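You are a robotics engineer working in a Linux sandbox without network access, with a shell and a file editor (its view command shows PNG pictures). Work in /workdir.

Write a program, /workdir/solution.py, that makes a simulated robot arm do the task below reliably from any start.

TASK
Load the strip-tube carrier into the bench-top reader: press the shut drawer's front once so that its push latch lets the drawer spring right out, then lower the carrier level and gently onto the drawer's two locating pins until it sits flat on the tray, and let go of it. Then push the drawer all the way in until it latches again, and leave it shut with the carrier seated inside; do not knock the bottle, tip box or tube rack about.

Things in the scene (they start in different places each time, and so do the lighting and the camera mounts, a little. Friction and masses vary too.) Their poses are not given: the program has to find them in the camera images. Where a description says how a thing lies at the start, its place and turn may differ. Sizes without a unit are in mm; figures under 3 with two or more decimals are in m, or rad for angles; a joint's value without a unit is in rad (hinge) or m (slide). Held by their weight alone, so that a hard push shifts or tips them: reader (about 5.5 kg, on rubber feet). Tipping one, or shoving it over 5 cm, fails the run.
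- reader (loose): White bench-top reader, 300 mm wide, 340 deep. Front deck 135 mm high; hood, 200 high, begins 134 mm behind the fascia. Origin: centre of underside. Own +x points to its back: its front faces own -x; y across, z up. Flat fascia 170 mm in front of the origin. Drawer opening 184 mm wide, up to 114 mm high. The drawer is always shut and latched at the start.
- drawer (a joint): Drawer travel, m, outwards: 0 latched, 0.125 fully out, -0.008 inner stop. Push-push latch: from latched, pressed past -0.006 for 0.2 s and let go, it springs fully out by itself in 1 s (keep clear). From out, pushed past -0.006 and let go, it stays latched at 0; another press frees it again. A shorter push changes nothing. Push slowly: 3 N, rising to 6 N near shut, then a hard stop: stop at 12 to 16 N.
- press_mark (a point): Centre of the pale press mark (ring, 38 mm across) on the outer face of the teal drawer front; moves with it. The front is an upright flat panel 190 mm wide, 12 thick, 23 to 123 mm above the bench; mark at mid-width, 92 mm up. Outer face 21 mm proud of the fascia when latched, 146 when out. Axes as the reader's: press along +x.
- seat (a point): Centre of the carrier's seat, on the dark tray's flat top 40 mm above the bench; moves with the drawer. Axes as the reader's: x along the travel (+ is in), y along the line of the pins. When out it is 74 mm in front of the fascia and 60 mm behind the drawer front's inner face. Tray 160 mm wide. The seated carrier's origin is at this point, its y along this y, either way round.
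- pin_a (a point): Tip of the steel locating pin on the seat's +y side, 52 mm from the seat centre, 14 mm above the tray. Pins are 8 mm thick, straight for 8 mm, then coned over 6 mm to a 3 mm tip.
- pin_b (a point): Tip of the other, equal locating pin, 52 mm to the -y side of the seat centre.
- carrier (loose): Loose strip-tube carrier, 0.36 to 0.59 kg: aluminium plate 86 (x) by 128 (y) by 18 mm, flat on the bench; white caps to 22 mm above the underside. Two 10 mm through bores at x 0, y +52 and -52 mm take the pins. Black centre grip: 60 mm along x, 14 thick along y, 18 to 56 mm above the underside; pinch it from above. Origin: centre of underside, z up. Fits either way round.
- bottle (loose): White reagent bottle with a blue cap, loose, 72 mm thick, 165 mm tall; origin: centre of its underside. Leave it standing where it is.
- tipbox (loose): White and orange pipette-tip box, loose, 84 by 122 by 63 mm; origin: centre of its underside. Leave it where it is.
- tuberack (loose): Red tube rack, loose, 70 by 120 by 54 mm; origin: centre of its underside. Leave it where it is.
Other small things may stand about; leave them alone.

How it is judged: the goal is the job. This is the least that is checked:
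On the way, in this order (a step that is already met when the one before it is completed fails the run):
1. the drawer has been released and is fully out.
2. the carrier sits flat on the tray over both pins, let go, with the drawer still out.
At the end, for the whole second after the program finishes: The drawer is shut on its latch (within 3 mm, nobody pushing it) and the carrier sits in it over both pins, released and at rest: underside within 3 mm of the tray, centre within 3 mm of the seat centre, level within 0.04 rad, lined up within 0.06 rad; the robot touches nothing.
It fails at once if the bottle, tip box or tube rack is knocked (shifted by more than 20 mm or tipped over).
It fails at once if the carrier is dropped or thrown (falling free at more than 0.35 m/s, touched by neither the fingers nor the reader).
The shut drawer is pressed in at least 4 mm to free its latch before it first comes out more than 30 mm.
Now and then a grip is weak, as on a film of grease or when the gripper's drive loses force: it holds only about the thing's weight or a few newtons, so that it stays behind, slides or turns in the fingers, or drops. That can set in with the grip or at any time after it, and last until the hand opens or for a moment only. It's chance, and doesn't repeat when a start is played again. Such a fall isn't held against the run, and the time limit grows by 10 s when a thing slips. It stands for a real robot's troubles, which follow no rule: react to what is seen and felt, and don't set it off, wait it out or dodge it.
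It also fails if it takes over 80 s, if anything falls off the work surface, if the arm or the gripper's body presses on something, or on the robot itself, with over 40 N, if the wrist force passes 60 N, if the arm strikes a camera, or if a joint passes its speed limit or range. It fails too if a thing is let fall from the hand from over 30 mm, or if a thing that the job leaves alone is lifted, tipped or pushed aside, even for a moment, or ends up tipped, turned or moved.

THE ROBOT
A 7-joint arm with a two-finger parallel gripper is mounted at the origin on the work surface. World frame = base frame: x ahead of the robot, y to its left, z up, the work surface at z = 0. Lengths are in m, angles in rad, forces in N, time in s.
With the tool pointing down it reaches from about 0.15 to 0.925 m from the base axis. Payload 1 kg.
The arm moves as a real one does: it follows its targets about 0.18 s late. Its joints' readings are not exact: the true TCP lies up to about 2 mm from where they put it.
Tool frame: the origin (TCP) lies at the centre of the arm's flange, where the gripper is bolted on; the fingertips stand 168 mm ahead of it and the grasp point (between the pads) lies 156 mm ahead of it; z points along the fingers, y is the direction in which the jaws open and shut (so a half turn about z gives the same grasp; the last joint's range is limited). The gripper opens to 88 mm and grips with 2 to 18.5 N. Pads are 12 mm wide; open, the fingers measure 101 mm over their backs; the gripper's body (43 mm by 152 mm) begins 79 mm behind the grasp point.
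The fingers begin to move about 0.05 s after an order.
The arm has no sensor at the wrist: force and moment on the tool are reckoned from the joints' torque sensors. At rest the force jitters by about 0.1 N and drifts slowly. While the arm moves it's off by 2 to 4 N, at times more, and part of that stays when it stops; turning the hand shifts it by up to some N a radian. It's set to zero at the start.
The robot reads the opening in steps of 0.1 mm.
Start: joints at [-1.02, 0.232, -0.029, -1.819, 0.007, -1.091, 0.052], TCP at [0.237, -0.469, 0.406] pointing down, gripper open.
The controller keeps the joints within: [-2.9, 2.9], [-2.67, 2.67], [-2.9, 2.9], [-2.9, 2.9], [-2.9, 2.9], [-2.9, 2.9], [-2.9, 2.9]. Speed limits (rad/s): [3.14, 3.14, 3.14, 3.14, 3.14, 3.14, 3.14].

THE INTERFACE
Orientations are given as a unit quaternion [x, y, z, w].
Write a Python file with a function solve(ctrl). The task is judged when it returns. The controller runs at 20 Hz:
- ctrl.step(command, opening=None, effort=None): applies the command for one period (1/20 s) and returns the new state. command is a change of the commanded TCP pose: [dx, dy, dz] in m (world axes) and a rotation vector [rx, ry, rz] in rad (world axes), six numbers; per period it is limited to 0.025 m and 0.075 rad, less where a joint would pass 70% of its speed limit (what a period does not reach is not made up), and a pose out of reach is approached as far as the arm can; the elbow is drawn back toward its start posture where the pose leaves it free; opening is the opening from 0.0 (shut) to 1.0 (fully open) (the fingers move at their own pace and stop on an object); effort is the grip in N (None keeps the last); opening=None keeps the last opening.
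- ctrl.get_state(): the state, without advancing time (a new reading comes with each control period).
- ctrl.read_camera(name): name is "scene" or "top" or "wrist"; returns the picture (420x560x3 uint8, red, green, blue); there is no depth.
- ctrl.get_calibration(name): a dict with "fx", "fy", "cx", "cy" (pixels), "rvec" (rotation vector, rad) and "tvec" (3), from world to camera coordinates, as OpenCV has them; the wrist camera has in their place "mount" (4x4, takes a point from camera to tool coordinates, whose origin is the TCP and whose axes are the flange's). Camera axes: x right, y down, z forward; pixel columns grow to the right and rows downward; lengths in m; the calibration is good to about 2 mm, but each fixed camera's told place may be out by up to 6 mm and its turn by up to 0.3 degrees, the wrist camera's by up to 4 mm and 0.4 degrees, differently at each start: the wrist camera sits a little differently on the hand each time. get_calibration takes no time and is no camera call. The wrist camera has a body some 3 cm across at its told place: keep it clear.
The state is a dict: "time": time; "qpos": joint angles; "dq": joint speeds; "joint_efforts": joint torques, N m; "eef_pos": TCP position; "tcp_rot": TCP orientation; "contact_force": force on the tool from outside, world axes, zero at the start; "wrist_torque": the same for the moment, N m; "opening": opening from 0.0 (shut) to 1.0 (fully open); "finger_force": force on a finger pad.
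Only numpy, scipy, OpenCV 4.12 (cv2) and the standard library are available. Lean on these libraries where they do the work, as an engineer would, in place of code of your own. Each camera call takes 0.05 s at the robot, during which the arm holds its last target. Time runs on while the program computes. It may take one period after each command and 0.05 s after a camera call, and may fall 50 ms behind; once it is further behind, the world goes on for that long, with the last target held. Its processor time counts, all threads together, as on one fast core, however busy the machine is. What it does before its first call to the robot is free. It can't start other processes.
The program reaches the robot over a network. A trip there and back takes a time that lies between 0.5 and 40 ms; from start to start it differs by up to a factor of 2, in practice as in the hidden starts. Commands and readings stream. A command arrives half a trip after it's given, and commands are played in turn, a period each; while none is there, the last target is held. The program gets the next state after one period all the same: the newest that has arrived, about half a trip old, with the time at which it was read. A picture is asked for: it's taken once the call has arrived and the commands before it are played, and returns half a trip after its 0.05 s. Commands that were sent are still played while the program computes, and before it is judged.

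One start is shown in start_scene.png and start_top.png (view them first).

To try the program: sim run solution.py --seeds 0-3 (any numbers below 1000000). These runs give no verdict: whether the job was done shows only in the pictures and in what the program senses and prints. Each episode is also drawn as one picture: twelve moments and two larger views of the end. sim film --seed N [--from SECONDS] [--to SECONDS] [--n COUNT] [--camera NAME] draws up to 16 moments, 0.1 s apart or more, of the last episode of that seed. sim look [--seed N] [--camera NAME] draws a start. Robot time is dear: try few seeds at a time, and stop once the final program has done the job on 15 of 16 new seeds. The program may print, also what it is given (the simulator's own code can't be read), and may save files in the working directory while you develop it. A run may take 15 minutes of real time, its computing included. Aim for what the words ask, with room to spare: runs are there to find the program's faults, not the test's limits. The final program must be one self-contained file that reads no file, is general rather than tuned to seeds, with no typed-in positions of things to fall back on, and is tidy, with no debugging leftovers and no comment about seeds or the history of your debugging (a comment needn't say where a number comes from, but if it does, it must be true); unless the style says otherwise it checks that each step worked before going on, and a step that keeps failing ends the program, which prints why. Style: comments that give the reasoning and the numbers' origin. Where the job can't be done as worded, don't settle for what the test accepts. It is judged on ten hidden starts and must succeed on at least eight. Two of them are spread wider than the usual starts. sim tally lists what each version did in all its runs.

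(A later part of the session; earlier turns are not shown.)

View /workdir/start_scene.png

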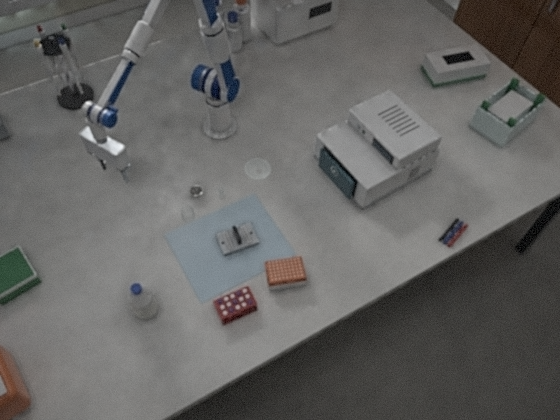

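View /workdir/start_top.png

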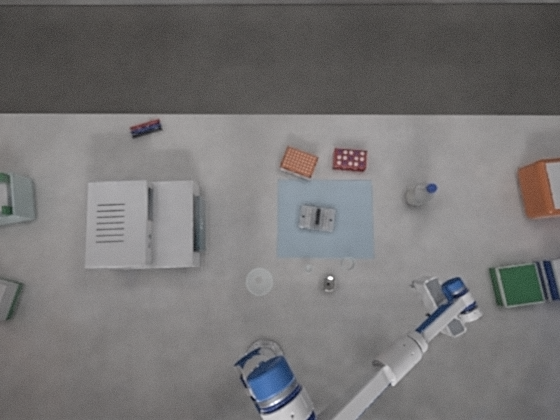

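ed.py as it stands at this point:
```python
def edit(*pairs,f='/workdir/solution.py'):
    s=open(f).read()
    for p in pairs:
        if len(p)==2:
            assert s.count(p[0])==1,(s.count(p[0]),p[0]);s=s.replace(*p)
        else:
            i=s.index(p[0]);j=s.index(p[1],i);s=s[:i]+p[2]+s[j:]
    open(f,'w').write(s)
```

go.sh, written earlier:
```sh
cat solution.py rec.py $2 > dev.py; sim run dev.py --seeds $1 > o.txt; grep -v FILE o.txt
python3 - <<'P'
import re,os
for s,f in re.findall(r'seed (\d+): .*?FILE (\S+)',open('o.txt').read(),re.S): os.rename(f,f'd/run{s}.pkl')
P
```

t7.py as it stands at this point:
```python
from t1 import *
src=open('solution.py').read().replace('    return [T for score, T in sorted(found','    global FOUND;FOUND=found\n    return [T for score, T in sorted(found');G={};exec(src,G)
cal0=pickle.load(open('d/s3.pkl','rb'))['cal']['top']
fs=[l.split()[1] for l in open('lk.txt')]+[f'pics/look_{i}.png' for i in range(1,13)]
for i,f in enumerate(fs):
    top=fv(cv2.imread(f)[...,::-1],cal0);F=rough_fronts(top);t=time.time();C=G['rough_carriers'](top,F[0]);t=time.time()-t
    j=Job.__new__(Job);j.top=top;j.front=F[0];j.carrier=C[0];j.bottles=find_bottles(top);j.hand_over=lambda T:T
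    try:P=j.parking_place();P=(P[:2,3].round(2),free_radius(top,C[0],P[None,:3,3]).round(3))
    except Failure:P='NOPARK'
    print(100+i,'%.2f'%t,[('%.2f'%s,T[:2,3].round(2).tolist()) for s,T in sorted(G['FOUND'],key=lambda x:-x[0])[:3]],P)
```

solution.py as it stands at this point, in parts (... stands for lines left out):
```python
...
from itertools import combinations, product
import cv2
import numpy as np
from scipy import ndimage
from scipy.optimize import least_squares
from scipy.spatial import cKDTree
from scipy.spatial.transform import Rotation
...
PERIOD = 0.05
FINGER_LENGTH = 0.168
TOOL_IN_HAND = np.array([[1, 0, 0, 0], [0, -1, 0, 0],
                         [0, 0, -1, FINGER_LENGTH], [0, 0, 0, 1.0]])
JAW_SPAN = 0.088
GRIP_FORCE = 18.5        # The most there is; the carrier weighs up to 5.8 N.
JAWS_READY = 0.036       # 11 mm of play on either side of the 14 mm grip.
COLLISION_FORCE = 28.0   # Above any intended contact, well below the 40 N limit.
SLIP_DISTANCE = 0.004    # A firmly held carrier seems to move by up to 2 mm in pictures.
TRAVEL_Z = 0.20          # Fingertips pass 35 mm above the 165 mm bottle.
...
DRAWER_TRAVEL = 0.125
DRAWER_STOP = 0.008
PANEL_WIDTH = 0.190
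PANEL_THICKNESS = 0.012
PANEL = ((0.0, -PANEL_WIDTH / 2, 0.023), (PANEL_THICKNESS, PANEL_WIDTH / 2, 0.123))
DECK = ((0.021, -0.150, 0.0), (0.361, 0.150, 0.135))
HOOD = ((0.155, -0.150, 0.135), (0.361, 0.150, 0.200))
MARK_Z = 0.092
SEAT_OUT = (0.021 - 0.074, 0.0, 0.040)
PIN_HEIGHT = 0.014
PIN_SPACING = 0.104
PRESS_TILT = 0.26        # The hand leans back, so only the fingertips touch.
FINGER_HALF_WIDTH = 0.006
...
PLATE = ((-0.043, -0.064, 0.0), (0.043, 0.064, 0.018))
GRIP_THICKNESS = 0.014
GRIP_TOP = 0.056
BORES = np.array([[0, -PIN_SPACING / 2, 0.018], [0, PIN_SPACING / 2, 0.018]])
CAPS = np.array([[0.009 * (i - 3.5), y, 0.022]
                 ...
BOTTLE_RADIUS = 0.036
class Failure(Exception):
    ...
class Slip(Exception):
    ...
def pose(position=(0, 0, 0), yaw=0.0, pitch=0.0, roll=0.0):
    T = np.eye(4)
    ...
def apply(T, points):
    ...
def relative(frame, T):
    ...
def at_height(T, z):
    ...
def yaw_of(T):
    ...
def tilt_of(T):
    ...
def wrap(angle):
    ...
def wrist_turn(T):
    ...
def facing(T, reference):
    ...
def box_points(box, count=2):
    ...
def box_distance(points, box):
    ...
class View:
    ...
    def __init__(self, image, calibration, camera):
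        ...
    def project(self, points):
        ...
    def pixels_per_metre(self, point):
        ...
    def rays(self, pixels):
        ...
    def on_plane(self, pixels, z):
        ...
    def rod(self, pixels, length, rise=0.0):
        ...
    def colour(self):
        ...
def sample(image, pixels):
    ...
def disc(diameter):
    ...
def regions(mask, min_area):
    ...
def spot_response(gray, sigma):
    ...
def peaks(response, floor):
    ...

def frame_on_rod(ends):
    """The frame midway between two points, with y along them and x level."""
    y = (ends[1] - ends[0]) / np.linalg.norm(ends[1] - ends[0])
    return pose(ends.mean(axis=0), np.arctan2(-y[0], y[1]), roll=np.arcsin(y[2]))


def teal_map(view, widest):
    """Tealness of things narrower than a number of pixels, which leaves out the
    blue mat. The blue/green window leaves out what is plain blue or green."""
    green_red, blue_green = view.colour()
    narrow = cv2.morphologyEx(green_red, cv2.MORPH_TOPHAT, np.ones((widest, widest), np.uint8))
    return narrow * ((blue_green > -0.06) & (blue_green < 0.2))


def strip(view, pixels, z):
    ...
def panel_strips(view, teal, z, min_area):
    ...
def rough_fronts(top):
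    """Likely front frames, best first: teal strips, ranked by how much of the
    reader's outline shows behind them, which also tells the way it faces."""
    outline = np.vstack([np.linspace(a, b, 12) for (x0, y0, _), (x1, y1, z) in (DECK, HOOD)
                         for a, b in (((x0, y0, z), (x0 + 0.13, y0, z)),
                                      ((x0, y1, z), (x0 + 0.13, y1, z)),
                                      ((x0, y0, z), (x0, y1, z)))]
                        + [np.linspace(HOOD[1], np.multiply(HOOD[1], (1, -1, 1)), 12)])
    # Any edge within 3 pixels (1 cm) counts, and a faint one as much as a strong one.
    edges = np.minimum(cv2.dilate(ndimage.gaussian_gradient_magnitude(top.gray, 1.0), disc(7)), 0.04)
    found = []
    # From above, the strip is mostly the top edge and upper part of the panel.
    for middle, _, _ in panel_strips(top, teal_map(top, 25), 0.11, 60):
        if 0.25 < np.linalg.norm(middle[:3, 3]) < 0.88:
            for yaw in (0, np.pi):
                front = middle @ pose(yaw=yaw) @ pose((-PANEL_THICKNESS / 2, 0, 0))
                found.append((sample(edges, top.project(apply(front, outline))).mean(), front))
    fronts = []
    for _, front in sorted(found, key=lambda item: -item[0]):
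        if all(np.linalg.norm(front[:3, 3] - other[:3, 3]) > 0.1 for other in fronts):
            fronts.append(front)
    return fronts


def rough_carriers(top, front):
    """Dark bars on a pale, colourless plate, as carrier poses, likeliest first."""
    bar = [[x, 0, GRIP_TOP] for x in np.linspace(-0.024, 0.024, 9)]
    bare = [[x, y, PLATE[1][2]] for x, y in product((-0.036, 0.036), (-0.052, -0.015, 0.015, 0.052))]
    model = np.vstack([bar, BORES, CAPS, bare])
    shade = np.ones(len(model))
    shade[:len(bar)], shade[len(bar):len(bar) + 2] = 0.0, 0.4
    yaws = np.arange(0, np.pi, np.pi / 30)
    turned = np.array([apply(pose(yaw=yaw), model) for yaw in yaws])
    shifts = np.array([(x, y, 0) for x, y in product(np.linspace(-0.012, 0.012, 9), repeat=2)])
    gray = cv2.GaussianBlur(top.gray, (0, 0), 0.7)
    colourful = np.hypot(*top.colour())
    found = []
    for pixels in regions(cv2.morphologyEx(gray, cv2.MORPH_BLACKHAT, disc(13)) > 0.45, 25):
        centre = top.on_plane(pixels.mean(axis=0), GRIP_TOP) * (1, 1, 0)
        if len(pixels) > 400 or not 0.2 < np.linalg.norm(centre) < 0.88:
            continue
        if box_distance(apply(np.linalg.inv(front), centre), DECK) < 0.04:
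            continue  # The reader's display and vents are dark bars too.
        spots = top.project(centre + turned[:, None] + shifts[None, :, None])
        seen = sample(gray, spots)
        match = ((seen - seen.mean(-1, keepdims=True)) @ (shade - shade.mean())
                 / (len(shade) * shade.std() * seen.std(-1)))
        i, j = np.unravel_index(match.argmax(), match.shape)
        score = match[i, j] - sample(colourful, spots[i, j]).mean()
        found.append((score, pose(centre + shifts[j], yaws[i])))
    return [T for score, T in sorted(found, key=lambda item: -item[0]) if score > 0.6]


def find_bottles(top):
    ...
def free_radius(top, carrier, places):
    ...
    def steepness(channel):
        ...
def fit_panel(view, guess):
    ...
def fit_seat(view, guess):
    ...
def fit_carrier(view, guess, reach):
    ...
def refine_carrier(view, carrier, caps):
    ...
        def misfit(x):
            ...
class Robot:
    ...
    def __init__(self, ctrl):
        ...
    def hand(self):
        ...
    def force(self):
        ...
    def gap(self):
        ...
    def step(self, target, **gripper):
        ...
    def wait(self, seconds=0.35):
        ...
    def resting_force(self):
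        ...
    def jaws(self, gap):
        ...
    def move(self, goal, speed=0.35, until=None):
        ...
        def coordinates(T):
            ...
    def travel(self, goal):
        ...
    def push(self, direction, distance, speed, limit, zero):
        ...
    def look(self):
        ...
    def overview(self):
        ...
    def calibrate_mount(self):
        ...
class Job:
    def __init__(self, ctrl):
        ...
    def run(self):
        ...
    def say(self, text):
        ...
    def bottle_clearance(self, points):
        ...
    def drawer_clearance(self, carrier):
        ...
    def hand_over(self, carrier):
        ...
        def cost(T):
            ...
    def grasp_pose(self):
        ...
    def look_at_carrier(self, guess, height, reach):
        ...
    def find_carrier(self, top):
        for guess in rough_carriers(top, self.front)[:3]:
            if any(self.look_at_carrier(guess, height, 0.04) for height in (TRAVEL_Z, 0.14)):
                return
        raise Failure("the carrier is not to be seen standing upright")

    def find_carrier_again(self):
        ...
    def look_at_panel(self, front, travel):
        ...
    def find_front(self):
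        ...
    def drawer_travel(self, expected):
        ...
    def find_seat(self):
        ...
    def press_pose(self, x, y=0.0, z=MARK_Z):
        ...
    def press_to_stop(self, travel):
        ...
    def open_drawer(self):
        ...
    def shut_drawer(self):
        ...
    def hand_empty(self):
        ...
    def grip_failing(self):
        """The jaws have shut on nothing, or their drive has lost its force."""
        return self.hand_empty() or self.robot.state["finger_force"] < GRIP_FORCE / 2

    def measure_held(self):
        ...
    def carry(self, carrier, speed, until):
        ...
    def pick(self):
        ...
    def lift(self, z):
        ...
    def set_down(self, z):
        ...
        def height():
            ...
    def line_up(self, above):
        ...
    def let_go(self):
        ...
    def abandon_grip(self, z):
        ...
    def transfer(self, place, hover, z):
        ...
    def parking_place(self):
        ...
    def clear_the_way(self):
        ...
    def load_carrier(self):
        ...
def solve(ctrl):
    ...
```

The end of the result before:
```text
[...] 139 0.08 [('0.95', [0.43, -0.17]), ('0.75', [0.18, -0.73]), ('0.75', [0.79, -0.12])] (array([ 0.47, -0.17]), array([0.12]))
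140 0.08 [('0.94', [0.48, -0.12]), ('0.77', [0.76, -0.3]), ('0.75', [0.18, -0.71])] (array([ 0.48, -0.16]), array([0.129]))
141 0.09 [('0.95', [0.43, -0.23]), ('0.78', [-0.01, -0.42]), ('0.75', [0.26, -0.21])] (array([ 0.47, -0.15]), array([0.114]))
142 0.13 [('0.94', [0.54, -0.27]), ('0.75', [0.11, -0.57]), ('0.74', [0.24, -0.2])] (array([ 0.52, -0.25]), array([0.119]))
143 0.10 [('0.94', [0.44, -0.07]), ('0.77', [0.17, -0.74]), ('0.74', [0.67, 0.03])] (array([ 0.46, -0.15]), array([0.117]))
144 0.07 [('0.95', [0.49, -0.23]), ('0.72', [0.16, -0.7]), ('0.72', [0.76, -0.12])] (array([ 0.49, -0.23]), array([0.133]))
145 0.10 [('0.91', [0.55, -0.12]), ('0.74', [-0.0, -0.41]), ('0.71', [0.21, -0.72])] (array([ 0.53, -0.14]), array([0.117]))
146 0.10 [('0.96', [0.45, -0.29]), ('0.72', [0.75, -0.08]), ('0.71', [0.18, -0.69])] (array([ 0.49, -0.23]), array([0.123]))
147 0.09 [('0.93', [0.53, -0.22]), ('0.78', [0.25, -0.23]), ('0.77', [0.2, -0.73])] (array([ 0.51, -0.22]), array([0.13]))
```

```bash
cd /workdir; python3 - <<'E'
from ed import edit
edit(('''    found = []
    for pixels in regions(cv2.morphologyEx(gray, cv2.MORPH_BLACKHAT, disc(13)) > 0.45, 25):
''','''    darkness = cv2.morphologyEx(gray, cv2.MORPH_BLACKHAT, disc(13))
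    found = []
    # How black the grip looks depends on the light, so several levels are tried.
    for pixels in (bar for level in (0.2, 0.32, 0.45) for bar in regions(darkness > level, 25)):
'''),
('    return [T for score, T in sorted(found, key=lambda item: -item[0]) if score > 0.6]','    return ranked([item for item in found if item[0] > 0.6])'),
('    fronts = []\n','def rough_carriers','    return ranked(found)\n\n\n'),
('def teal_map','''def ranked(scored):
    """The poses of (score, pose) pairs, best first, one to each 10 cm neighbourhood."""
    poses = []
    for _, T in sorted(scored, key=lambda item: -item[0]):
        if all(np.linalg.norm(T[:3, 3] - other[:3, 3]) > 0.1 for other in poses):
            poses.append(T)
    return poses


def teal_map'''),
('(bar for level in (0.2, 0.32, 0.45) for bar in','(patch for level in (0.2, 0.32, 0.45) for patch in'),
('< GRIP_FORCE / 2','< 0.75 * GRIP_FORCE'),
)
E
sed -i "s/    return \[T for score, T in sorted(found/    return ranked([item/g; s/sorted(G\['FOUND'\],key=lambda x:-x\[0\])\[:3\]/sorted([x for x in G['FOUND'] if any(x[1] is c for c in C)],key=lambda x:-x[0])[:2]/" t7.py; python3 t7.py | cut -c1-62
cat > inj.py <<'E'

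# ---- test: carrier is set down gently beside the open panel, then the hand is found empty in mid-air
_tr=Job.transfer
def _t(self,place,hover,z):
    if self.seat is not None and not hasattr(self,'_x'):
        self._x=1;p=self.front@pose((-.2,.02,0),np.pi+1.3)
        self.pick();self.lift(z);self.carry(at_height(p,z),.25,None);self.line_up(p@pose((0,0,.008)));self.set_down(0);self.let_go()
        self.robot.travel(self.front@pose((-.14,0,.18),np.pi+.7));self.robot.jaws(0);self.robot.wait();self.abandon_grip(place[2,3])
    else:_tr(self,place,hover,z)
Job.transfer=_t
E
bash go.sh 125 inj.py; bash go.sh 134,129
```

```text
100 0.31 [('0.93', [0.52, -0.2]), ('0.80', [0.28, -0.52])] (ar
101 0.36 [('0.93', [0.51, -0.17]), ('0.90', [0.29, -0.56])] (a
102 0.30 [('0.92', [0.42, -0.29]), ('0.92', [0.3, -0.52])] (ar
103 0.23 [('0.95', [0.47, -0.36]), ('0.82', [0.27, -0.21])] (a
104 0.31 [('0.92', [0.28, -0.53]), ('0.88', [0.47, -0.24])] (a
105 0.35 [('0.93', [0.28, -0.56]), ('0.91', [0.53, -0.29])] (a
106 0.28 [('0.86', [0.59, -0.28]), ('0.78', [-0.17, -0.2])] (a
107 0.37 [('0.95', [0.59, -0.34]), ('0.84', [-0.03, -0.34])] (
108 0.37 [('0.94', [0.46, -0.18]), ('0.90', [0.24, -0.56])] (a
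109 0.26 [('0.93', [0.44, -0.14]), ('0.85', [0.6, -0.53])] (ar
110 0.34 [('0.94', [0.47, -0.16]), ('0.91', [0.27, -0.57])] (a
111 0.27 [('0.96', [0.45, -0.35]), ('0.83', [0.25, -0.21])] (a
112 0.22 [('0.95', [0.43, -0.19]), ('0.84', [0.0, -0.39])] (ar
113 0.31 [('0.94', [0.5, -0.15]), ('0.83', [0.26, -0.55])] (ar
114 0.39 [('0.95', [0.51, -0.31]), ('0.83', [0.26, -0.22])] (a
115 0.31 [('0.93', [0.55, -0.32]), ('0.82', [0.31, -0.55])] (a
116 0.33 [('0.93', [0.44, -0.07]), ('0.83', [0.3, -0.56])] (ar
117 0.31 [('0.94', [0.35, -0.19]), ('0.90', [-0.03, -0.44])] (
118 0.26 [('0.96', [0.51, -0.25]), ('0.80', [0.27, -0.24])] (a
119 0.34 [('0.93', [0.57, -0.31]), ('0.81', [-0.09, -0.39])] (
120 0.27 [('0.91', [0.51, -0.16]), ('0.89', [0.29, -0.54])] (a
121 0.24 [('0.95', [0.51, -0.12]), ('0.87', [-0.02, -0.41])] (
122 0.32 [('0.96', [0.62, -0.26]), ('0.85', [0.32, -0.55])] (a
123 0.28 [('0.84', [0.43, -0.1]), ('0.81', [-0.01, -0.39])] (a
124 0.23 [('0.94', [0.41, -0.2]), ('0.86', [0.28, -0.57])] (ar
125 0.33 [('0.94', [0.54, -0.15]), ('0.84', [0.31, -0.56])] (a
126 0.36 [('0.94', [0.46, -0.27]), ('0.83', [-0.03, -0.37])] (
127 0.25 [('0.96', [0.38, -0.18]), ('0.75', [-0.05, -0.39])] (
128 0.28 [('0.93', [0.42, -0.21]), ('0.89', [0.3, -0.53])] (ar
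129 0.30 [('0.95', [0.39, -0.08]), ('0.80', [0.24, -0.24])] (a
130 0.23 [('0.96', [0.38, -0.17]), ('0.76', [0.17, -0.68])] (a
131 0.30 [('0.94', [0.47, -0.08]), ('0.85', [0.0, -0.4])] (arr
132 0.29 [('0.94', [0.48, -0.2]), ('0.85', [0.28, -0.57])] (ar
133 0.28 [('0.93', [0.39, -0.17]), ('0.83', [-0.02, -0.42])] (
134 0.28 [('0.94', [0.43, -0.05]), ('0.79', [-0.01, -0.41])] (
135 0.22 [('0.89', [0.56, -0.21]), ('0.82', [-0.05, -0.38])] (
136 0.28 [('0.96', [0.48, -0.02]), ('0.83', [0.24, -0.21])] (a
137 0.29 [('0.92', [0.47, -0.27]), ('0.84', [-0.01, -0.42])] (
138 0.24 [('0.93', [0.48, -0.12]), ('0.84', [0.25, -0.2])] (ar
139 0.27 [('0.95', [0.43, -0.17]), ('0.81', [0.26, -0.23])] (a
140 0.22 [('0.94', [0.48, -0.12]), ('0.77', [0.24, -0.22])] (a
141 0.27 [('0.95', [0.43, -0.23]), ('0.79', [-0.01, -0.42])] (
142 0.30 [('0.94', [0.54, -0.27]), ('0.82', [-0.1, -0.35])] (a
143 0.26 [('0.94', [0.44, -0.07]), ('0.83', [0.24, -0.22])] (a
144 0.31 [('0.95', [0.49, -0.23]), ('0.80', [0.24, -0.19])] (a
145 0.28 [('0.91', [0.55, -0.13]), ('0.76', [-0.0, -0.41])] (a
146 0.28 [('0.96', [0.45, -0.29]), ('0.77', [0.27, -0.2])] (ar
147 0.27 [('0.93', [0.53, -0.22]), ('0.78', [0.0, -0.41])] (ar
seed 125: ran (57.96 s, 1.12 s of it while the program computed)
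  peaks (forces smoothed over 0.04 s; joint_speed as a share of its limit): {'wrist_N': 17.77, 'joint_speed': 0.45}
  printed:
     14.2 s  pressed: the drawer is 125.8 mm out
     33.5 s  carrier: 147.7 mm off the seat, -38.6 mm high, tilted 0.019, turned 1.296
     46.5 s  carrier: 0.4 mm off the seat, 1.9 mm high, tilted 0.015, turned 0.002
     56.6 s  pushed in: the drawer is 0.1 mm out
     56.6 s  done: the carrier is seated and the drawer is latched
seed 125 drawn, picture: /workdir/pics/film_33_125.png
1 run
seed 134: ran (52.31 s, 1.07 s of it while the program computed)
  peaks (forces smoothed over 0.04 s; joint_speed as a share of its limit): {'wrist_N': 13.2, 'joint_speed': 0.51}
  printed:
      6.7 s  the carrier lies in the drawer's way; moving it aside
     25.1 s  pressed: the drawer is 125.9 mm out
     40.7 s  carrier: 0.5 mm off the seat, 2.3 mm high, tilted 0.019, turned -0.012
     51.0 s  pushed in: the drawer is -0.1 mm out
     51.0 s  done: the carrier is seated and the drawer is latched
seed 129: ran (40.45 s, 0.78 s of it while the program computed)
  peaks (forces smoothed over 0.04 s; joint_speed as a share of its limit): {'wrist_N': 13.33, 'joint_speed': 0.43}
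  printed:
     13.2 s  pressed: the drawer is 125.9 mm out
     28.9 s  carrier: 0.3 mm off the seat, 1.7 mm high, tilted 0.002, turned 0.000
     39.1 s  pushed in: the drawer is 0.1 mm out
     39.1 s  done: the carrier is seated and the drawer is latched
seed 129 drawn, picture: /workdir/pics/film_35_129.png
seed 134 drawn, picture: /workdir/pics/film_35_134.png
2 run
```

```bash
cd /workdir; python3 - <<'E'
from ed import edit
edit(('def rough_carriers(top, front):','def rough_carriers(top, front, hand):'),
('''        if box_distance(apply(np.linalg.inv(front), centre), DECK) < 0.04:
            continue  # The reader's display and vents are dark bars too.
''','''        # The reader and the robot's own hand have dark bars on them too.
        if (box_distance(apply(np.linalg.inv(front), centre), DECK) < 0.04
                or np.linalg.norm(top.on_plane(pixels.mean(axis=0), palm[2]) - palm) < 0.11):
            continue
'''),
('''    darkness = cv2''','''    palm = apply(hand, (0, 0, 0.1))
    darkness = cv2'''),
('rough_carriers(top, self.front)[:3]','rough_carriers(top, self.front, self.home)[:4]'),
)
E
sed -i "s/(top,F\[0\])/(top,F[0],pose((.237,-.469,.238)))/" t7.py; python3 t7.py | grep -oP "^\d+|'\K0\.\d+" | paste -sd' '; awk 'length>100{print FILENAME": "FNR}' solution.py; sed -n '1,75p;395,900p' solution.py
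```

```text
100 0.93 0.78 101 0.93 0.83 102 0.92 0.84 103 0.95 0.82 104 0.88 0.80 105 0.91 0.81 106 0.86 0.78 107 0.95 0.84 108 0.94 0.84 109 0.93 0.85 110 0.94 0.81 111 0.96 0.83 112 0.95 0.84 113 0.94 0.80 114 0.95 0.83 115 0.93 0.81 116 0.93 0.80 117 0.94 0.90 118 0.96 0.80 119 0.93 0.81 120 0.91 0.83 121 0.95 0.87 122 0.96 0.82 123 0.84 0.81 124 0.94 0.84 125 0.94 0.81 126 0.94 0.83 127 0.96 0.75 128 0.93 0.74 129 0.95 0.80 130 0.96 0.76 131 0.94 0.85 132 0.94 0.79 133 0.93 0.83 134 0.94 0.79 135 0.89 0.82 136 0.96 0.83 137 0.92 0.84 138 0.93 0.84 139 0.95 0.81 140 0.94 0.77 141 0.95 0.79 142 0.94 0.82 143 0.94 0.83 144 0.95 0.80 145 0.91 0.76 146 0.96 0.77 147 0.93 0.78
solution.py: 258
solution.py: 272
"""Load the strip-tube carrier into the bench-top reader.

Plan
  1. The top camera gives rough poses; the wrist camera refines them.
  2. If the carrier lies where the drawer will spring out, it is moved aside.
  3. Press the drawer front to its stop, get clear, and see that it came out.
  4. Measure the pins, pick up the carrier, measure it in the hand, and lower it
     by feel. Pins and bores are measured by the same camera, from nearly the
     same range and hand orientation, so that calibration errors cancel.
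     After a slip the carrier is found again and gripped afresh.
  5. Push the drawer to its stop, back off, and see that it stays shut.

Units are m, rad, N and s. Poses are 4x4 matrices from own to world axes. Sizes
come from the task description unless a comment says otherwise.
"""
from itertools import combinations, product

import cv2
import numpy as np
from scipy import ndimage
from scipy.optimize import least_squares
from scipy.spatial import cKDTree
from scipy.spatial.transform import Rotation

cv2.setNumThreads(1)  # Processor time is charged for all threads together.

# ---- Robot. The "hand" frame sits between the fingertips, with z up the
# fingers and x towards the wrist camera, so that it is level when pointing down.
PERIOD = 0.05
FINGER_LENGTH = 0.168
TOOL_IN_HAND = np.array([[1, 0, 0, 0], [0, -1, 0, 0],
                         [0, 0, -1, FINGER_LENGTH], [0, 0, 0, 1.0]])
JAW_SPAN = 0.088
GRIP_FORCE = 18.5        # The most there is; the carrier weighs up to 5.8 N.
JAWS_READY = 0.036       # 11 mm of play on either side of the 14 mm grip.
COLLISION_FORCE = 28.0   # Above any intended contact, well below the 40 N limit.
SLIP_DISTANCE = 0.004    # A firmly held carrier seems to move by up to 2 mm in pictures.
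TRAVEL_Z = 0.20          # Fingertips pass 35 mm above the 165 mm bottle.

# ---- Reader. The "front" frame has the reader's axes and lies on the bench
# under the middle of the latched drawer's outer face. Boxes are (low, high).
DRAWER_TRAVEL = 0.125
DRAWER_STOP = 0.008
PANEL_WIDTH = 0.190
PANEL_THICKNESS = 0.012
PANEL = ((0.0, -PANEL_WIDTH / 2, 0.023), (PANEL_THICKNESS, PANEL_WIDTH / 2, 0.123))
DECK = ((0.021, -0.150, 0.0), (0.361, 0.150, 0.135))
HOOD = ((0.155, -0.150, 0.135), (0.361, 0.150, 0.200))
MARK_Z = 0.092
SEAT_OUT = (0.021 - 0.074, 0.0, 0.040)
PIN_HEIGHT = 0.014
PIN_SPACING = 0.104
PRESS_TILT = 0.26        # The hand leans back, so only the fingertips touch.
FINGER_HALF_WIDTH = 0.006

# ---- Carrier, in its own frame. The caps' grid (four rows of eight, 9 mm
# apart) was measured in wrist pictures.
PLATE = ((-0.043, -0.064, 0.0), (0.043, 0.064, 0.018))
GRIP_THICKNESS = 0.014
GRIP_TOP = 0.056
BORES = np.array([[0, -PIN_SPACING / 2, 0.018], [0, PIN_SPACING / 2, 0.018]])
CAPS = np.array([[0.009 * (i - 3.5), y, 0.022]
                 for y in (-0.037, -0.028, 0.028, 0.037) for i in range(8)])
BOTTLE_RADIUS = 0.036


class Failure(Exception):
    """A step cannot be done; the message says why."""


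class Slip(Exception):
    """The carrier is not held as it should be; a fresh grip may cure it."""


# =============================================================== geometry
        # The bores must still agree, or the grid has jumped by a cap.
        if (carrier is not None
                and np.abs(view.project(apply(carrier, BORES)) - pair).max() < 0.004 * scale):
            return carrier
    return None


def refine_carrier(view, carrier, caps):
    """Match the model's caps to seen ones and solve for the pose; None unless at
    least 20 of the 32 agree to 1.2 mm. The bores are left out here, because what
    shows through them shifts their dark centres."""
    tree = cKDTree(caps)
    scale = view.pixels_per_metre(carrier[:3, 3])
    for gate in (0.004, 0.003, 0.002, 0.0012):
        gap, nearest = tree.query(view.project(apply(carrier, CAPS)))
        matched = gap < gate * scale
        if matched.sum() < 20:
            return None

        def misfit(x):
            model = apply(carrier @ pose(x[:3], *x[3:]), CAPS[matched])
            return (view.project(model) - caps[nearest[matched]]).ravel()

        x = least_squares(misfit, np.zeros(6), method="lm").x
        carrier = carrier @ pose(x[:3], *x[3:])
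    return carrier


# ================================================================== robot

class Robot:
    """Smooth, force-guarded moves of the hand frame, and calibrated pictures."""

    def __init__(self, ctrl):
        self.ctrl = ctrl
        self.state = ctrl.get_state()
        self.target = self.hand
        self.mount = TOOL_IN_HAND @ np.array(ctrl.get_calibration("wrist")["mount"])

    @property
    def hand(self):
        tool = pose(self.state["eef_pos"])
        tool[:3, :3] = Rotation.from_quat(self.state["tcp_rot"]).as_matrix()
        return tool @ np.linalg.inv(TOOL_IN_HAND)

    @property
    def force(self):
        return np.array(self.state["contact_force"])

    @property
    def gap(self):
        return self.state["opening"] * JAW_SPAN

    def step(self, target, **gripper):
        old, new = self.target @ TOOL_IN_HAND, target @ TOOL_IN_HAND
        turn = Rotation.from_matrix(new[:3, :3] @ old[:3, :3].T).as_rotvec()
        self.state = self.ctrl.step(np.r_[new[:3, 3] - old[:3, 3], turn], **gripper)
        self.target = target

    def wait(self, seconds=0.35):
        """Hold still; by default for twice the arm's 0.18 s lag."""
        for _ in range(round(seconds / PERIOD)):
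            self.step(self.target)

    def resting_force(self):
        """A fresh zero for the force, since part of each move's error stays in it."""
        readings = []
        for _ in range(4):
            self.step(self.target)
            readings.append(self.force)
        return np.mean(readings, axis=0)

    def jaws(self, gap):
        self.step(self.target, opening=gap / JAW_SPAN, effort=GRIP_FORCE)

    def move(self, goal, speed=0.35, until=None):
        """Go straight to the goal on a cosine profile that peaks at the given
        speed. Returns False if until() stopped it on the way."""
        def coordinates(T):
            # Yaw is counted from radially outward, so a turn never crosses the
            # gap in the last joint's range.
            yaw, pitch, roll = Rotation.from_matrix(T[:3, :3]).as_euler("ZYX")
            radial = np.arctan2(T[1, 3], T[0, 3])
            return np.r_[T[:3, 3], radial + wrap(yaw - radial), pitch, roll]

        start = coordinates(self.target)
        change = coordinates(goal) - start
        # 1.2 rad/s keeps below the controller's 0.075 rad per period.
        seconds = np.pi / 2 * max(np.linalg.norm(change[:3]) / speed,
                                  np.linalg.norm(change[3:]) / 1.2, 0.15)
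        for phase in np.linspace(0, np.pi, int(seconds / PERIOD) + 2)[1:]:
            x = start + change * (1 - np.cos(phase)) / 2
            self.step(pose(x[:3], *x[3:]))
            if np.linalg.norm(self.force) > COLLISION_FORCE:
                self.step(self.hand)
                raise Failure("the hand ran into something")
            if until and until():
                return False
        return True

    def travel(self, goal):
        """Up, across above everything on the bench, and down to the goal."""
        if np.linalg.norm(goal[:2, 3] - self.target[:2, 3]) > 0.03:
            if self.target[2, 3] < TRAVEL_Z - 0.001:
                self.move(at_height(self.target, TRAVEL_Z))
            if goal[2, 3] < TRAVEL_Z - 0.001:
                self.move(at_height(goal, TRAVEL_Z))
        self.move(goal)

    def push(self, direction, distance, speed, limit, zero):
        """Creep along a direction until it is opposed by the limit force (True)
        or the distance is used up (False). zero is the reading out of contact."""
        for _ in range(round(distance / (speed * PERIOD))):
            self.step(pose(direction * speed * PERIOD) @ self.target)
            if (zero - self.force) @ direction > limit:
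                return True
        return False

    def look(self):
        """A wrist picture, taken once the arm has come to rest."""
        self.wait()
        image = self.ctrl.read_camera("wrist")
        self.state = self.ctrl.get_state()
        return View(image, self.ctrl.get_calibration("wrist"), self.hand @ self.mount)

    def overview(self):
        """The top camera's picture; three are averaged against the noise."""
        calibration = self.ctrl.get_calibration("top")
        world = pose(np.ravel(calibration["tvec"]))
        world[:3, :3] = Rotation.from_rotvec(np.ravel(calibration["rvec"])).as_matrix()
        image = np.mean([self.ctrl.read_camera("top") for _ in range(3)], axis=0)
        return View(image, calibration, np.linalg.inv(world))

    def calibrate_mount(self):
        """Correct the wrist camera's told place (out by up to 4 mm) by the tips
        of the open, black pads, so that grips land on the carrier's middle.
        If they are not seen clearly the told place is kept: it is good enough to grip."""
        view = self.look()
        # The corner that shows is some 3.5 mm off the pad's middle (from pictures).
        corners = apply(self.hand, [[0.0035, side * self.gap / 2, 0] for side in (-1, 1)])
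        black = (view.gray < np.median(view.gray) - 0.8).astype(np.uint8)
        pads = regions(cv2.morphologyEx(black, cv2.MORPH_CLOSE, disc(5)), 600)
        if not pads:
            return
        pads, seen = np.vstack(pads), []
        for pixel in view.project(corners):
            tip = pads[np.abs(pads - pixel).max(axis=1) < 25]
            if len(tip) < 40:
                return
            inner = tip[:, 0].max() + 0.5 if pixel[0] < view.centre[0] else tip[:, 0].min() - 0.5
            seen.append((inner, tip[:, 1].min() - 0.5))
        error = (corners - view.rod(seen, self.gap)).mean(axis=0) @ self.hand[:3, :3]
        if np.linalg.norm(error) < 0.007:
            self.mount = pose(error) @ self.mount


# ==================================================================== job

class Job:
    def __init__(self, ctrl):
        self.robot = Robot(ctrl)
        self.home = self.robot.target
        self.top = self.robot.overview()
        self.bottles = find_bottles(self.top)
        self.front = None     # The latched drawer's front frame.
        self.seat = None      # The seat, with the drawer out.
        self.carrier = None   # Where the carrier was last known to be.
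        self.held = None      # The carrier in the hand frame, while it is gripped.

    def run(self):
        self.robot.calibrate_mount()
        self.find_front()
        self.find_carrier(self.top)
        if self.drawer_clearance(self.carrier) < 0.012:
            self.clear_the_way()
        self.open_drawer()
        self.find_seat()
        self.load_carrier()
        self.shut_drawer()

    def say(self, text):
        print(f"{self.robot.state['time']:5.1f} s  {text}")

    # ---- clearances

    def bottle_clearance(self, points):
        """Least distance, seen from above, from the points to a bottle's side."""
        offsets = np.atleast_2d(points)[:, None, :2] - self.bottles
        return np.linalg.norm(offsets, axis=-1).min(initial=np.inf) - BOTTLE_RADIUS

    def drawer_clearance(self, carrier):
        """Room between the drawer's path and the carrier, widened to the 152 mm
        of the hand's body, which comes down as low as the panel to grip it."""
        footprint = box_points(((-0.043, -0.076, 0), (0.043, 0.076, 0)), 8)
        path = ((-DRAWER_TRAVEL, PANEL[0][1], -1), PANEL[1])
        return box_distance(apply(relative(self.front, carrier), footprint), path)

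    def hand_over(self, carrier):
        """Of the two ways round to grip, the one that keeps the last joint in
        range and the wrist camera off the bottle, and then needs less turning."""
        def cost(T):
            camera_room = self.bottle_clearance(apply(T, self.robot.mount[:3, 3]))
            return (abs(wrist_turn(T)) > 2.6, camera_room < 0.03,
                    abs(wrist_turn(T) - wrist_turn(self.robot.target)))

        return min((carrier, carrier @ pose(yaw=np.pi)), key=cost)

    def grasp_pose(self):
        """The deepest grip at which the hand's body clears the reader. At best
        the fingertips stop 7 mm above the plate and the pads hold 31 mm of grip."""
        body = box_points(((-0.022, -0.076, 0.091), (0.022, 0.076, 0.12)), 9)
        panel = np.array(PANEL) - (0 if self.seat is None else DRAWER_TRAVEL, 0, 0)
        carrier = self.carrier
        if tilt_of(carrier) < 0.06:  # Within the camera's error: it lies flat.
            carrier = pose(carrier[:3, 3], yaw_of(carrier))
        for height in (0.025, 0.032, 0.038, 0.044):
            grasp = self.hand_over(carrier) @ pose((0, 0, height))
            points = apply(relative(self.front, grasp), body)
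            if min(box_distance(points, panel), box_distance(points, DECK)) > 0.005:
                return grasp
        raise Failure("the carrier lies too close to the reader to be gripped")

    # ---- finding things

    def look_at_carrier(self, guess, height, reach):
        """Look from a height above a guessed pose; True if the carrier is there."""
        level = self.hand_over(pose(guess[:3, 3], yaw_of(guess)))
        self.robot.travel(level @ pose((0, 0, height)))
        found = fit_carrier(self.robot.look(), guess, reach)
        if found is not None:
            self.carrier = found
        return found is not None

    def find_carrier(self, top):
        for guess in rough_carriers(top, self.front, self.home)[:4]:
            if any(self.look_at_carrier(guess, height, 0.04) for height in (TRAVEL_Z, 0.14)):
                return
        raise Failure("the carrier is not to be seen standing upright")

    def find_carrier_again(self):
        """A close look where it should be; failing that a wider one, and then
        the top camera with the arm out of its way."""
        if self.look_at_carrier(self.carrier, 0.11, 0.06):
            return
        if not self.look_at_carrier(self.carrier, TRAVEL_Z, 0.15):
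            self.robot.travel(self.home)
            self.robot.wait()
            self.find_carrier(self.robot.overview())
        self.look_at_carrier(self.carrier, 0.11, 0.03)

    def look_at_panel(self, front, travel):
        """The panel's pose, or None. Seen from aside its face shows too and biases
        the fit, so the camera moves over it until it is within 5 mm."""
        panel = front @ pose((-travel, 0, 0))
        for _ in range(3):
            guess = panel
            self.robot.travel(guess @ pose((self.robot.mount[0, 3] + 0.006, 0, TRAVEL_Z), np.pi))
            panel = fit_panel(self.robot.look(), guess)
            if panel is None or abs(relative(guess, panel)[0, 3]) < 0.005:
                break
        return panel

    def find_front(self):
        self.robot.jaws(0.0)
        for guess in rough_fronts(self.top)[:3]:
            self.front = self.look_at_panel(guess, 0.0)
            if self.front is not None:
                return
        raise Failure("the drawer's teal front was not found")

    def drawer_travel(self, expected):
        """How far out the drawer is, by eye."""
        for travel in (expected, DRAWER_TRAVEL - expected, expected):
            panel = self.look_at_panel(self.front, travel)
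            if panel is not None:
                return -relative(self.front, panel)[0, 3]
        raise Failure("the drawer's front is no longer to be seen")

    def find_seat(self):
        """Measure the pins with the hand turned as it will be to lower the carrier."""
        guess = self.front @ pose(SEAT_OUT, np.pi)
        for height in (0.05, 0.07, 0.09):
            self.robot.travel(guess @ pose((0, 0, height)))
            self.seat = fit_seat(self.robot.look(), guess)
            if self.seat is not None:
                return
        raise Failure("the locating pins were not found")

    # ---- the drawer

    def press_pose(self, x, y=0.0, z=MARK_Z):
        """The hand with its shut fingertips against a panel whose face is at x."""
        return self.front @ pose((x - FINGER_HALF_WIDTH, y, z), np.pi, PRESS_TILT)

    def press_to_stop(self, travel):
        """Push the drawer from the given travel to its inner stop, and hold it there."""
        robot, inward = self.robot, self.front[:3, 0]
        start = -travel - 0.012
        # Press on the mark, unless the bottle stands where the fingers come down.
        side = max((0.0, -0.035, 0.035, -0.07, 0.07), key=lambda y: min(
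            0.03, self.bottle_clearance(apply(self.front, (start - 0.02, y, 0)))))
        robot.jaws(0.0)
        robot.travel(self.press_pose(start, side, TRAVEL_Z))
        robot.move(self.press_pose(start, side), 0.2)
        robot.wait(0.25)
        zero = robot.resting_force()
        # 40 mm/s up to 12 mm before the latched position, 12 mm/s until the force
        # rises above the spring's 6 N, then 5 mm/s so that it ends within 12 to 16 N.
        # The arm gives under load, so its target may pass the stop by 20 mm.
        for end, speed, limit in ((-0.012, 0.04, 11.0), (DRAWER_STOP + 0.02, 0.012, 9.0),
                                  (DRAWER_STOP + 0.02, 0.005, 12.3)):
            distance = end - FINGER_HALF_WIDTH - relative(self.front, robot.target)[0, 3]
            stopped = robot.push(inward, distance, speed, limit, zero)
        robot.wait(0.3)  # The latch needs 0.2 s.
        short = DRAWER_STOP - FINGER_HALF_WIDTH - relative(self.front, robot.hand)[0, 3]
        if not stopped or short > 0.007:
            self.say("the drawer's inner stop was not felt where it should be")
        # Back and up, some three times as fast as the drawer springs out; its
        # panel then passes under the fingers.
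        robot.move(self.press_pose(-0.11, side, 0.16), 0.42)

    def open_drawer(self):
        for _ in range(3):
            self.press_to_stop(0.0)
            travel = self.drawer_travel(DRAWER_TRAVEL)
            if 0.01 < travel < DRAWER_TRAVEL - 0.005:  # It may still be on its way.
                self.robot.wait(1.0)
                travel = self.drawer_travel(DRAWER_TRAVEL)
            self.say(f"pressed: the drawer is {travel * 1000:.1f} mm out")
            if travel > DRAWER_TRAVEL - 0.005:
                return
            if travel > 0.01:
                raise Failure("the drawer sticks part of the way out")
        raise Failure("the latch does not let the drawer go")

    def shut_drawer(self):
        travel = DRAWER_TRAVEL
        for _ in range(3):
            self.press_to_stop(travel)
            travel = self.drawer_travel(0.0)
            self.say(f"pushed in: the drawer is {travel * 1000:.1f} mm out")
            if abs(travel) < 0.004:  # Unlatched, it would be far out by now.
                return
        raise Failure("the drawer does not stay latched")

    # ---- the carrier

    def hand_empty(self):
        return self.robot.gap < GRIP_THICKNESS - 0.004

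    def grip_failing(self):
        """The jaws have shut on nothing, or their drive has lost its force."""
        return self.hand_empty() or self.robot.state["finger_force"] < 0.75 * GRIP_FORCE

    def measure_held(self):
        """Update the carrier's pose in the hand; returns how far a corner has moved."""
        view = self.robot.look()
        if self.hand_empty():
            raise Slip("the carrier is gone from the fingers")
        hand = self.robot.hand
        seen = fit_carrier(view, hand @ self.held, 0.02)
        if seen is None:
            self.say("the carrier is felt but not made out; keeping its last pose")
            return 0.0
        before, self.held = self.held, relative(hand, facing(seen, hand))
        corners = box_points(PLATE)
        return np.linalg.norm(apply(self.held, corners) - apply(before, corners), axis=1).max()

    def carry(self, carrier, speed, until):
        """Take the held carrier to a pose; False if until() stopped it."""
        return self.robot.move(carrier @ np.linalg.inv(self.held), speed, until)

    def pick(self):
        robot, grasp = self.robot, self.grasp_pose()
        robot.travel(grasp @ pose((0, 0, 0.06)))
        robot.move(grasp, 0.12)
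        robot.wait()
        robot.jaws(0.0)
        robot.wait(0.1)
        self.held = relative(grasp, facing(self.carrier, grasp))
        self.measure_held()
        if robot.gap > GRIP_THICKNESS + 0.004:
            raise Slip("the jaws did not close flat on the grip")

    def lift(self, z):
        """Lift in two stages, and level the carrier. The first stage is low enough
        that a poor grip shows while a fall can still do no harm."""
        start = self.robot.target @ self.held
        for goal, speed in ((at_height(start, start[2, 3] + 0.015), 0.06),
                            (pose((*start[:2, 3], z), yaw_of(start)), 0.2)):
            if not self.carry(goal, speed, self.grip_failing):
                raise Slip("the grip gave way")
            if self.measure_held() > SLIP_DISTANCE:
                raise Slip("the carrier moved in the fingers")

    def set_down(self, z):
        """Lower the carrier by feel onto a surface expected at height z. Returns
        how far above that it came to rest."""
        def height():
            return (robot.target @ self.held)[2, 3] - z

        robot, down = self.robot, np.array([0, 0, -1.0])
        zero = robot.resting_force()
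        # The arm is stiff downwards and stops late, so the last 3 mm go at
        # 4 mm/s. 6 N is the whole weight of the heaviest carrier.
        if not robot.push(down, height() - 0.003, 0.012, 7.0, zero):
            robot.push(down, height() + 0.004, 0.004, 6.0, zero)
        robot.wait(0.1)
        return (robot.hand @ self.held)[2, 3] - z

    def line_up(self, above):
        """Bring the carrier down to a pose, correcting for how it now sits in the
        hand and for the arm's sag. The aim is within the bores' 1 mm of play."""
        robot = self.robot
        weight = robot.force[2]
        # If it slides on the way down it will touch early.
        self.carry(above, 0.15, lambda: self.hand_empty() or robot.force[2] > weight + 9.0)
        for _ in range(3):
            self.measure_held()
            carrier = robot.hand @ self.held
            error = relative(above, carrier)
            if np.linalg.norm(error[:2, 3]) < 0.0008 and abs(yaw_of(error)) < 0.008:
                return
            robot.move(above @ np.linalg.inv(carrier) @ robot.target, 0.05)

    def let_go(self):
        """Open the jaws and draw the fingers back clear of the grip."""
        robot = self.robot
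        self.carrier = robot.hand @ self.held
        robot.jaws(JAWS_READY)
        robot.wait()
        robot.move(robot.target @ pose((0, 0, 0.045)), 0.15)

    def abandon_grip(self, z):
        """After a slip: a carrier still in the fingers goes straight down onto the
        surface at height z; a fallen one is looked for around the hand."""
        robot = self.robot
        here = robot.target @ self.held
        # It can have slid down by the 31 mm of grip that the pads cover.
        if not self.hand_empty() and here[2, 3] > z + 0.032:
            self.carry(at_height(here, z + 0.032), 0.2, self.hand_empty)
        if not self.hand_empty():
            self.set_down(z)
            self.let_go()
            return
        robot.move(at_height(robot.target, TRAVEL_Z))
        robot.jaws(JAWS_READY)
        self.carrier = pose((*here[:2, 3], z), yaw_of(here))
        self.look_at_carrier(self.carrier, TRAVEL_Z - z, 0.15)

    def transfer(self, place, hover, z):
        """One try at taking the carrier to a place: across with its underside at
        height z, then lined up at a height hover above the place. The caller looks
        at where it ended up."""
        floor = self.carrier[2, 3]
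        way = np.linspace(self.carrier[:3, 3], place[:3, 3], 30)
        if self.bottle_clearance(way) < 0.10:  # The plate's corners reach out 77 mm.
            z = TRAVEL_Z
        try:
            self.pick()
            self.lift(max(z, floor + 0.03))
            # From here on the place itself is the best spot to put a slipping carrier.
            floor = place[2, 3]
            self.carry(at_height(place, z), 0.25, self.hand_empty)
            self.measure_held()
            # The cones catch errors up to 3.5 mm. Should the plate stop on the
            # pins all the same (8 to 14 mm high), lift it and try 3 mm to each side.
            for x, y in ((0, 0), (0.003, 0), (-0.003, 0), (0, 0.003), (0, -0.003)):
                self.line_up(place @ pose((x, y, hover)))
                if self.set_down(floor) < 0.005:
                    self.let_go()
                    return
                self.say("the carrier stopped high; lifting it")
                self.robot.move(pose((0, 0, 0.008)) @ self.robot.target, 0.05)
            raise Slip("the carrier does not go down")
        except Slip as slip:
            self.say(f"gripping afresh: {slip}")
            self.abandon_grip(floor)

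    def parking_place(self):
        """The nearest patch of empty bench that is well clear of the drawer's path."""
        steps = np.arange(-0.26, 0.261, 0.02)
        places = np.array([(x, y, 0) for x, y in product(steps, steps)]) + self.carrier[:3, 3]
        # The plate and the hand's body reach out 80 mm; beyond 115 mm of room,
        # only the length of the way counts.
        room = free_radius(self.top, self.carrier, places)
        way = np.linalg.norm(places - self.carrier[:3, 3], axis=1)
        for i in np.argsort(0.1 * way - np.minimum(room, 0.115)):
            place = pose(places[i], yaw_of(self.hand_over(self.carrier)))
            if (room[i] > 0.085 and 0.3 < np.linalg.norm(places[i]) < 0.75
                    and self.bottle_clearance(places[i]) > 0.11
                    and relative(self.front, place)[0, 3] < -0.1
                    and self.drawer_clearance(place) > 0.035):
                return place
        raise Failure("the carrier blocks the drawer and there is no room to move it to")

    def clear_the_way(self):
        self.say("the carrier lies in the drawer's way; moving it aside")
        self.robot.jaws(JAWS_READY)
        self.find_carrier_again()
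        place = self.parking_place()
        for _ in range(4):
            self.transfer(place, 0.008, 0.08)  # Above the 63 mm tip box.
            self.find_carrier_again()
            if self.drawer_clearance(self.carrier) >= 0.012:
                return
```

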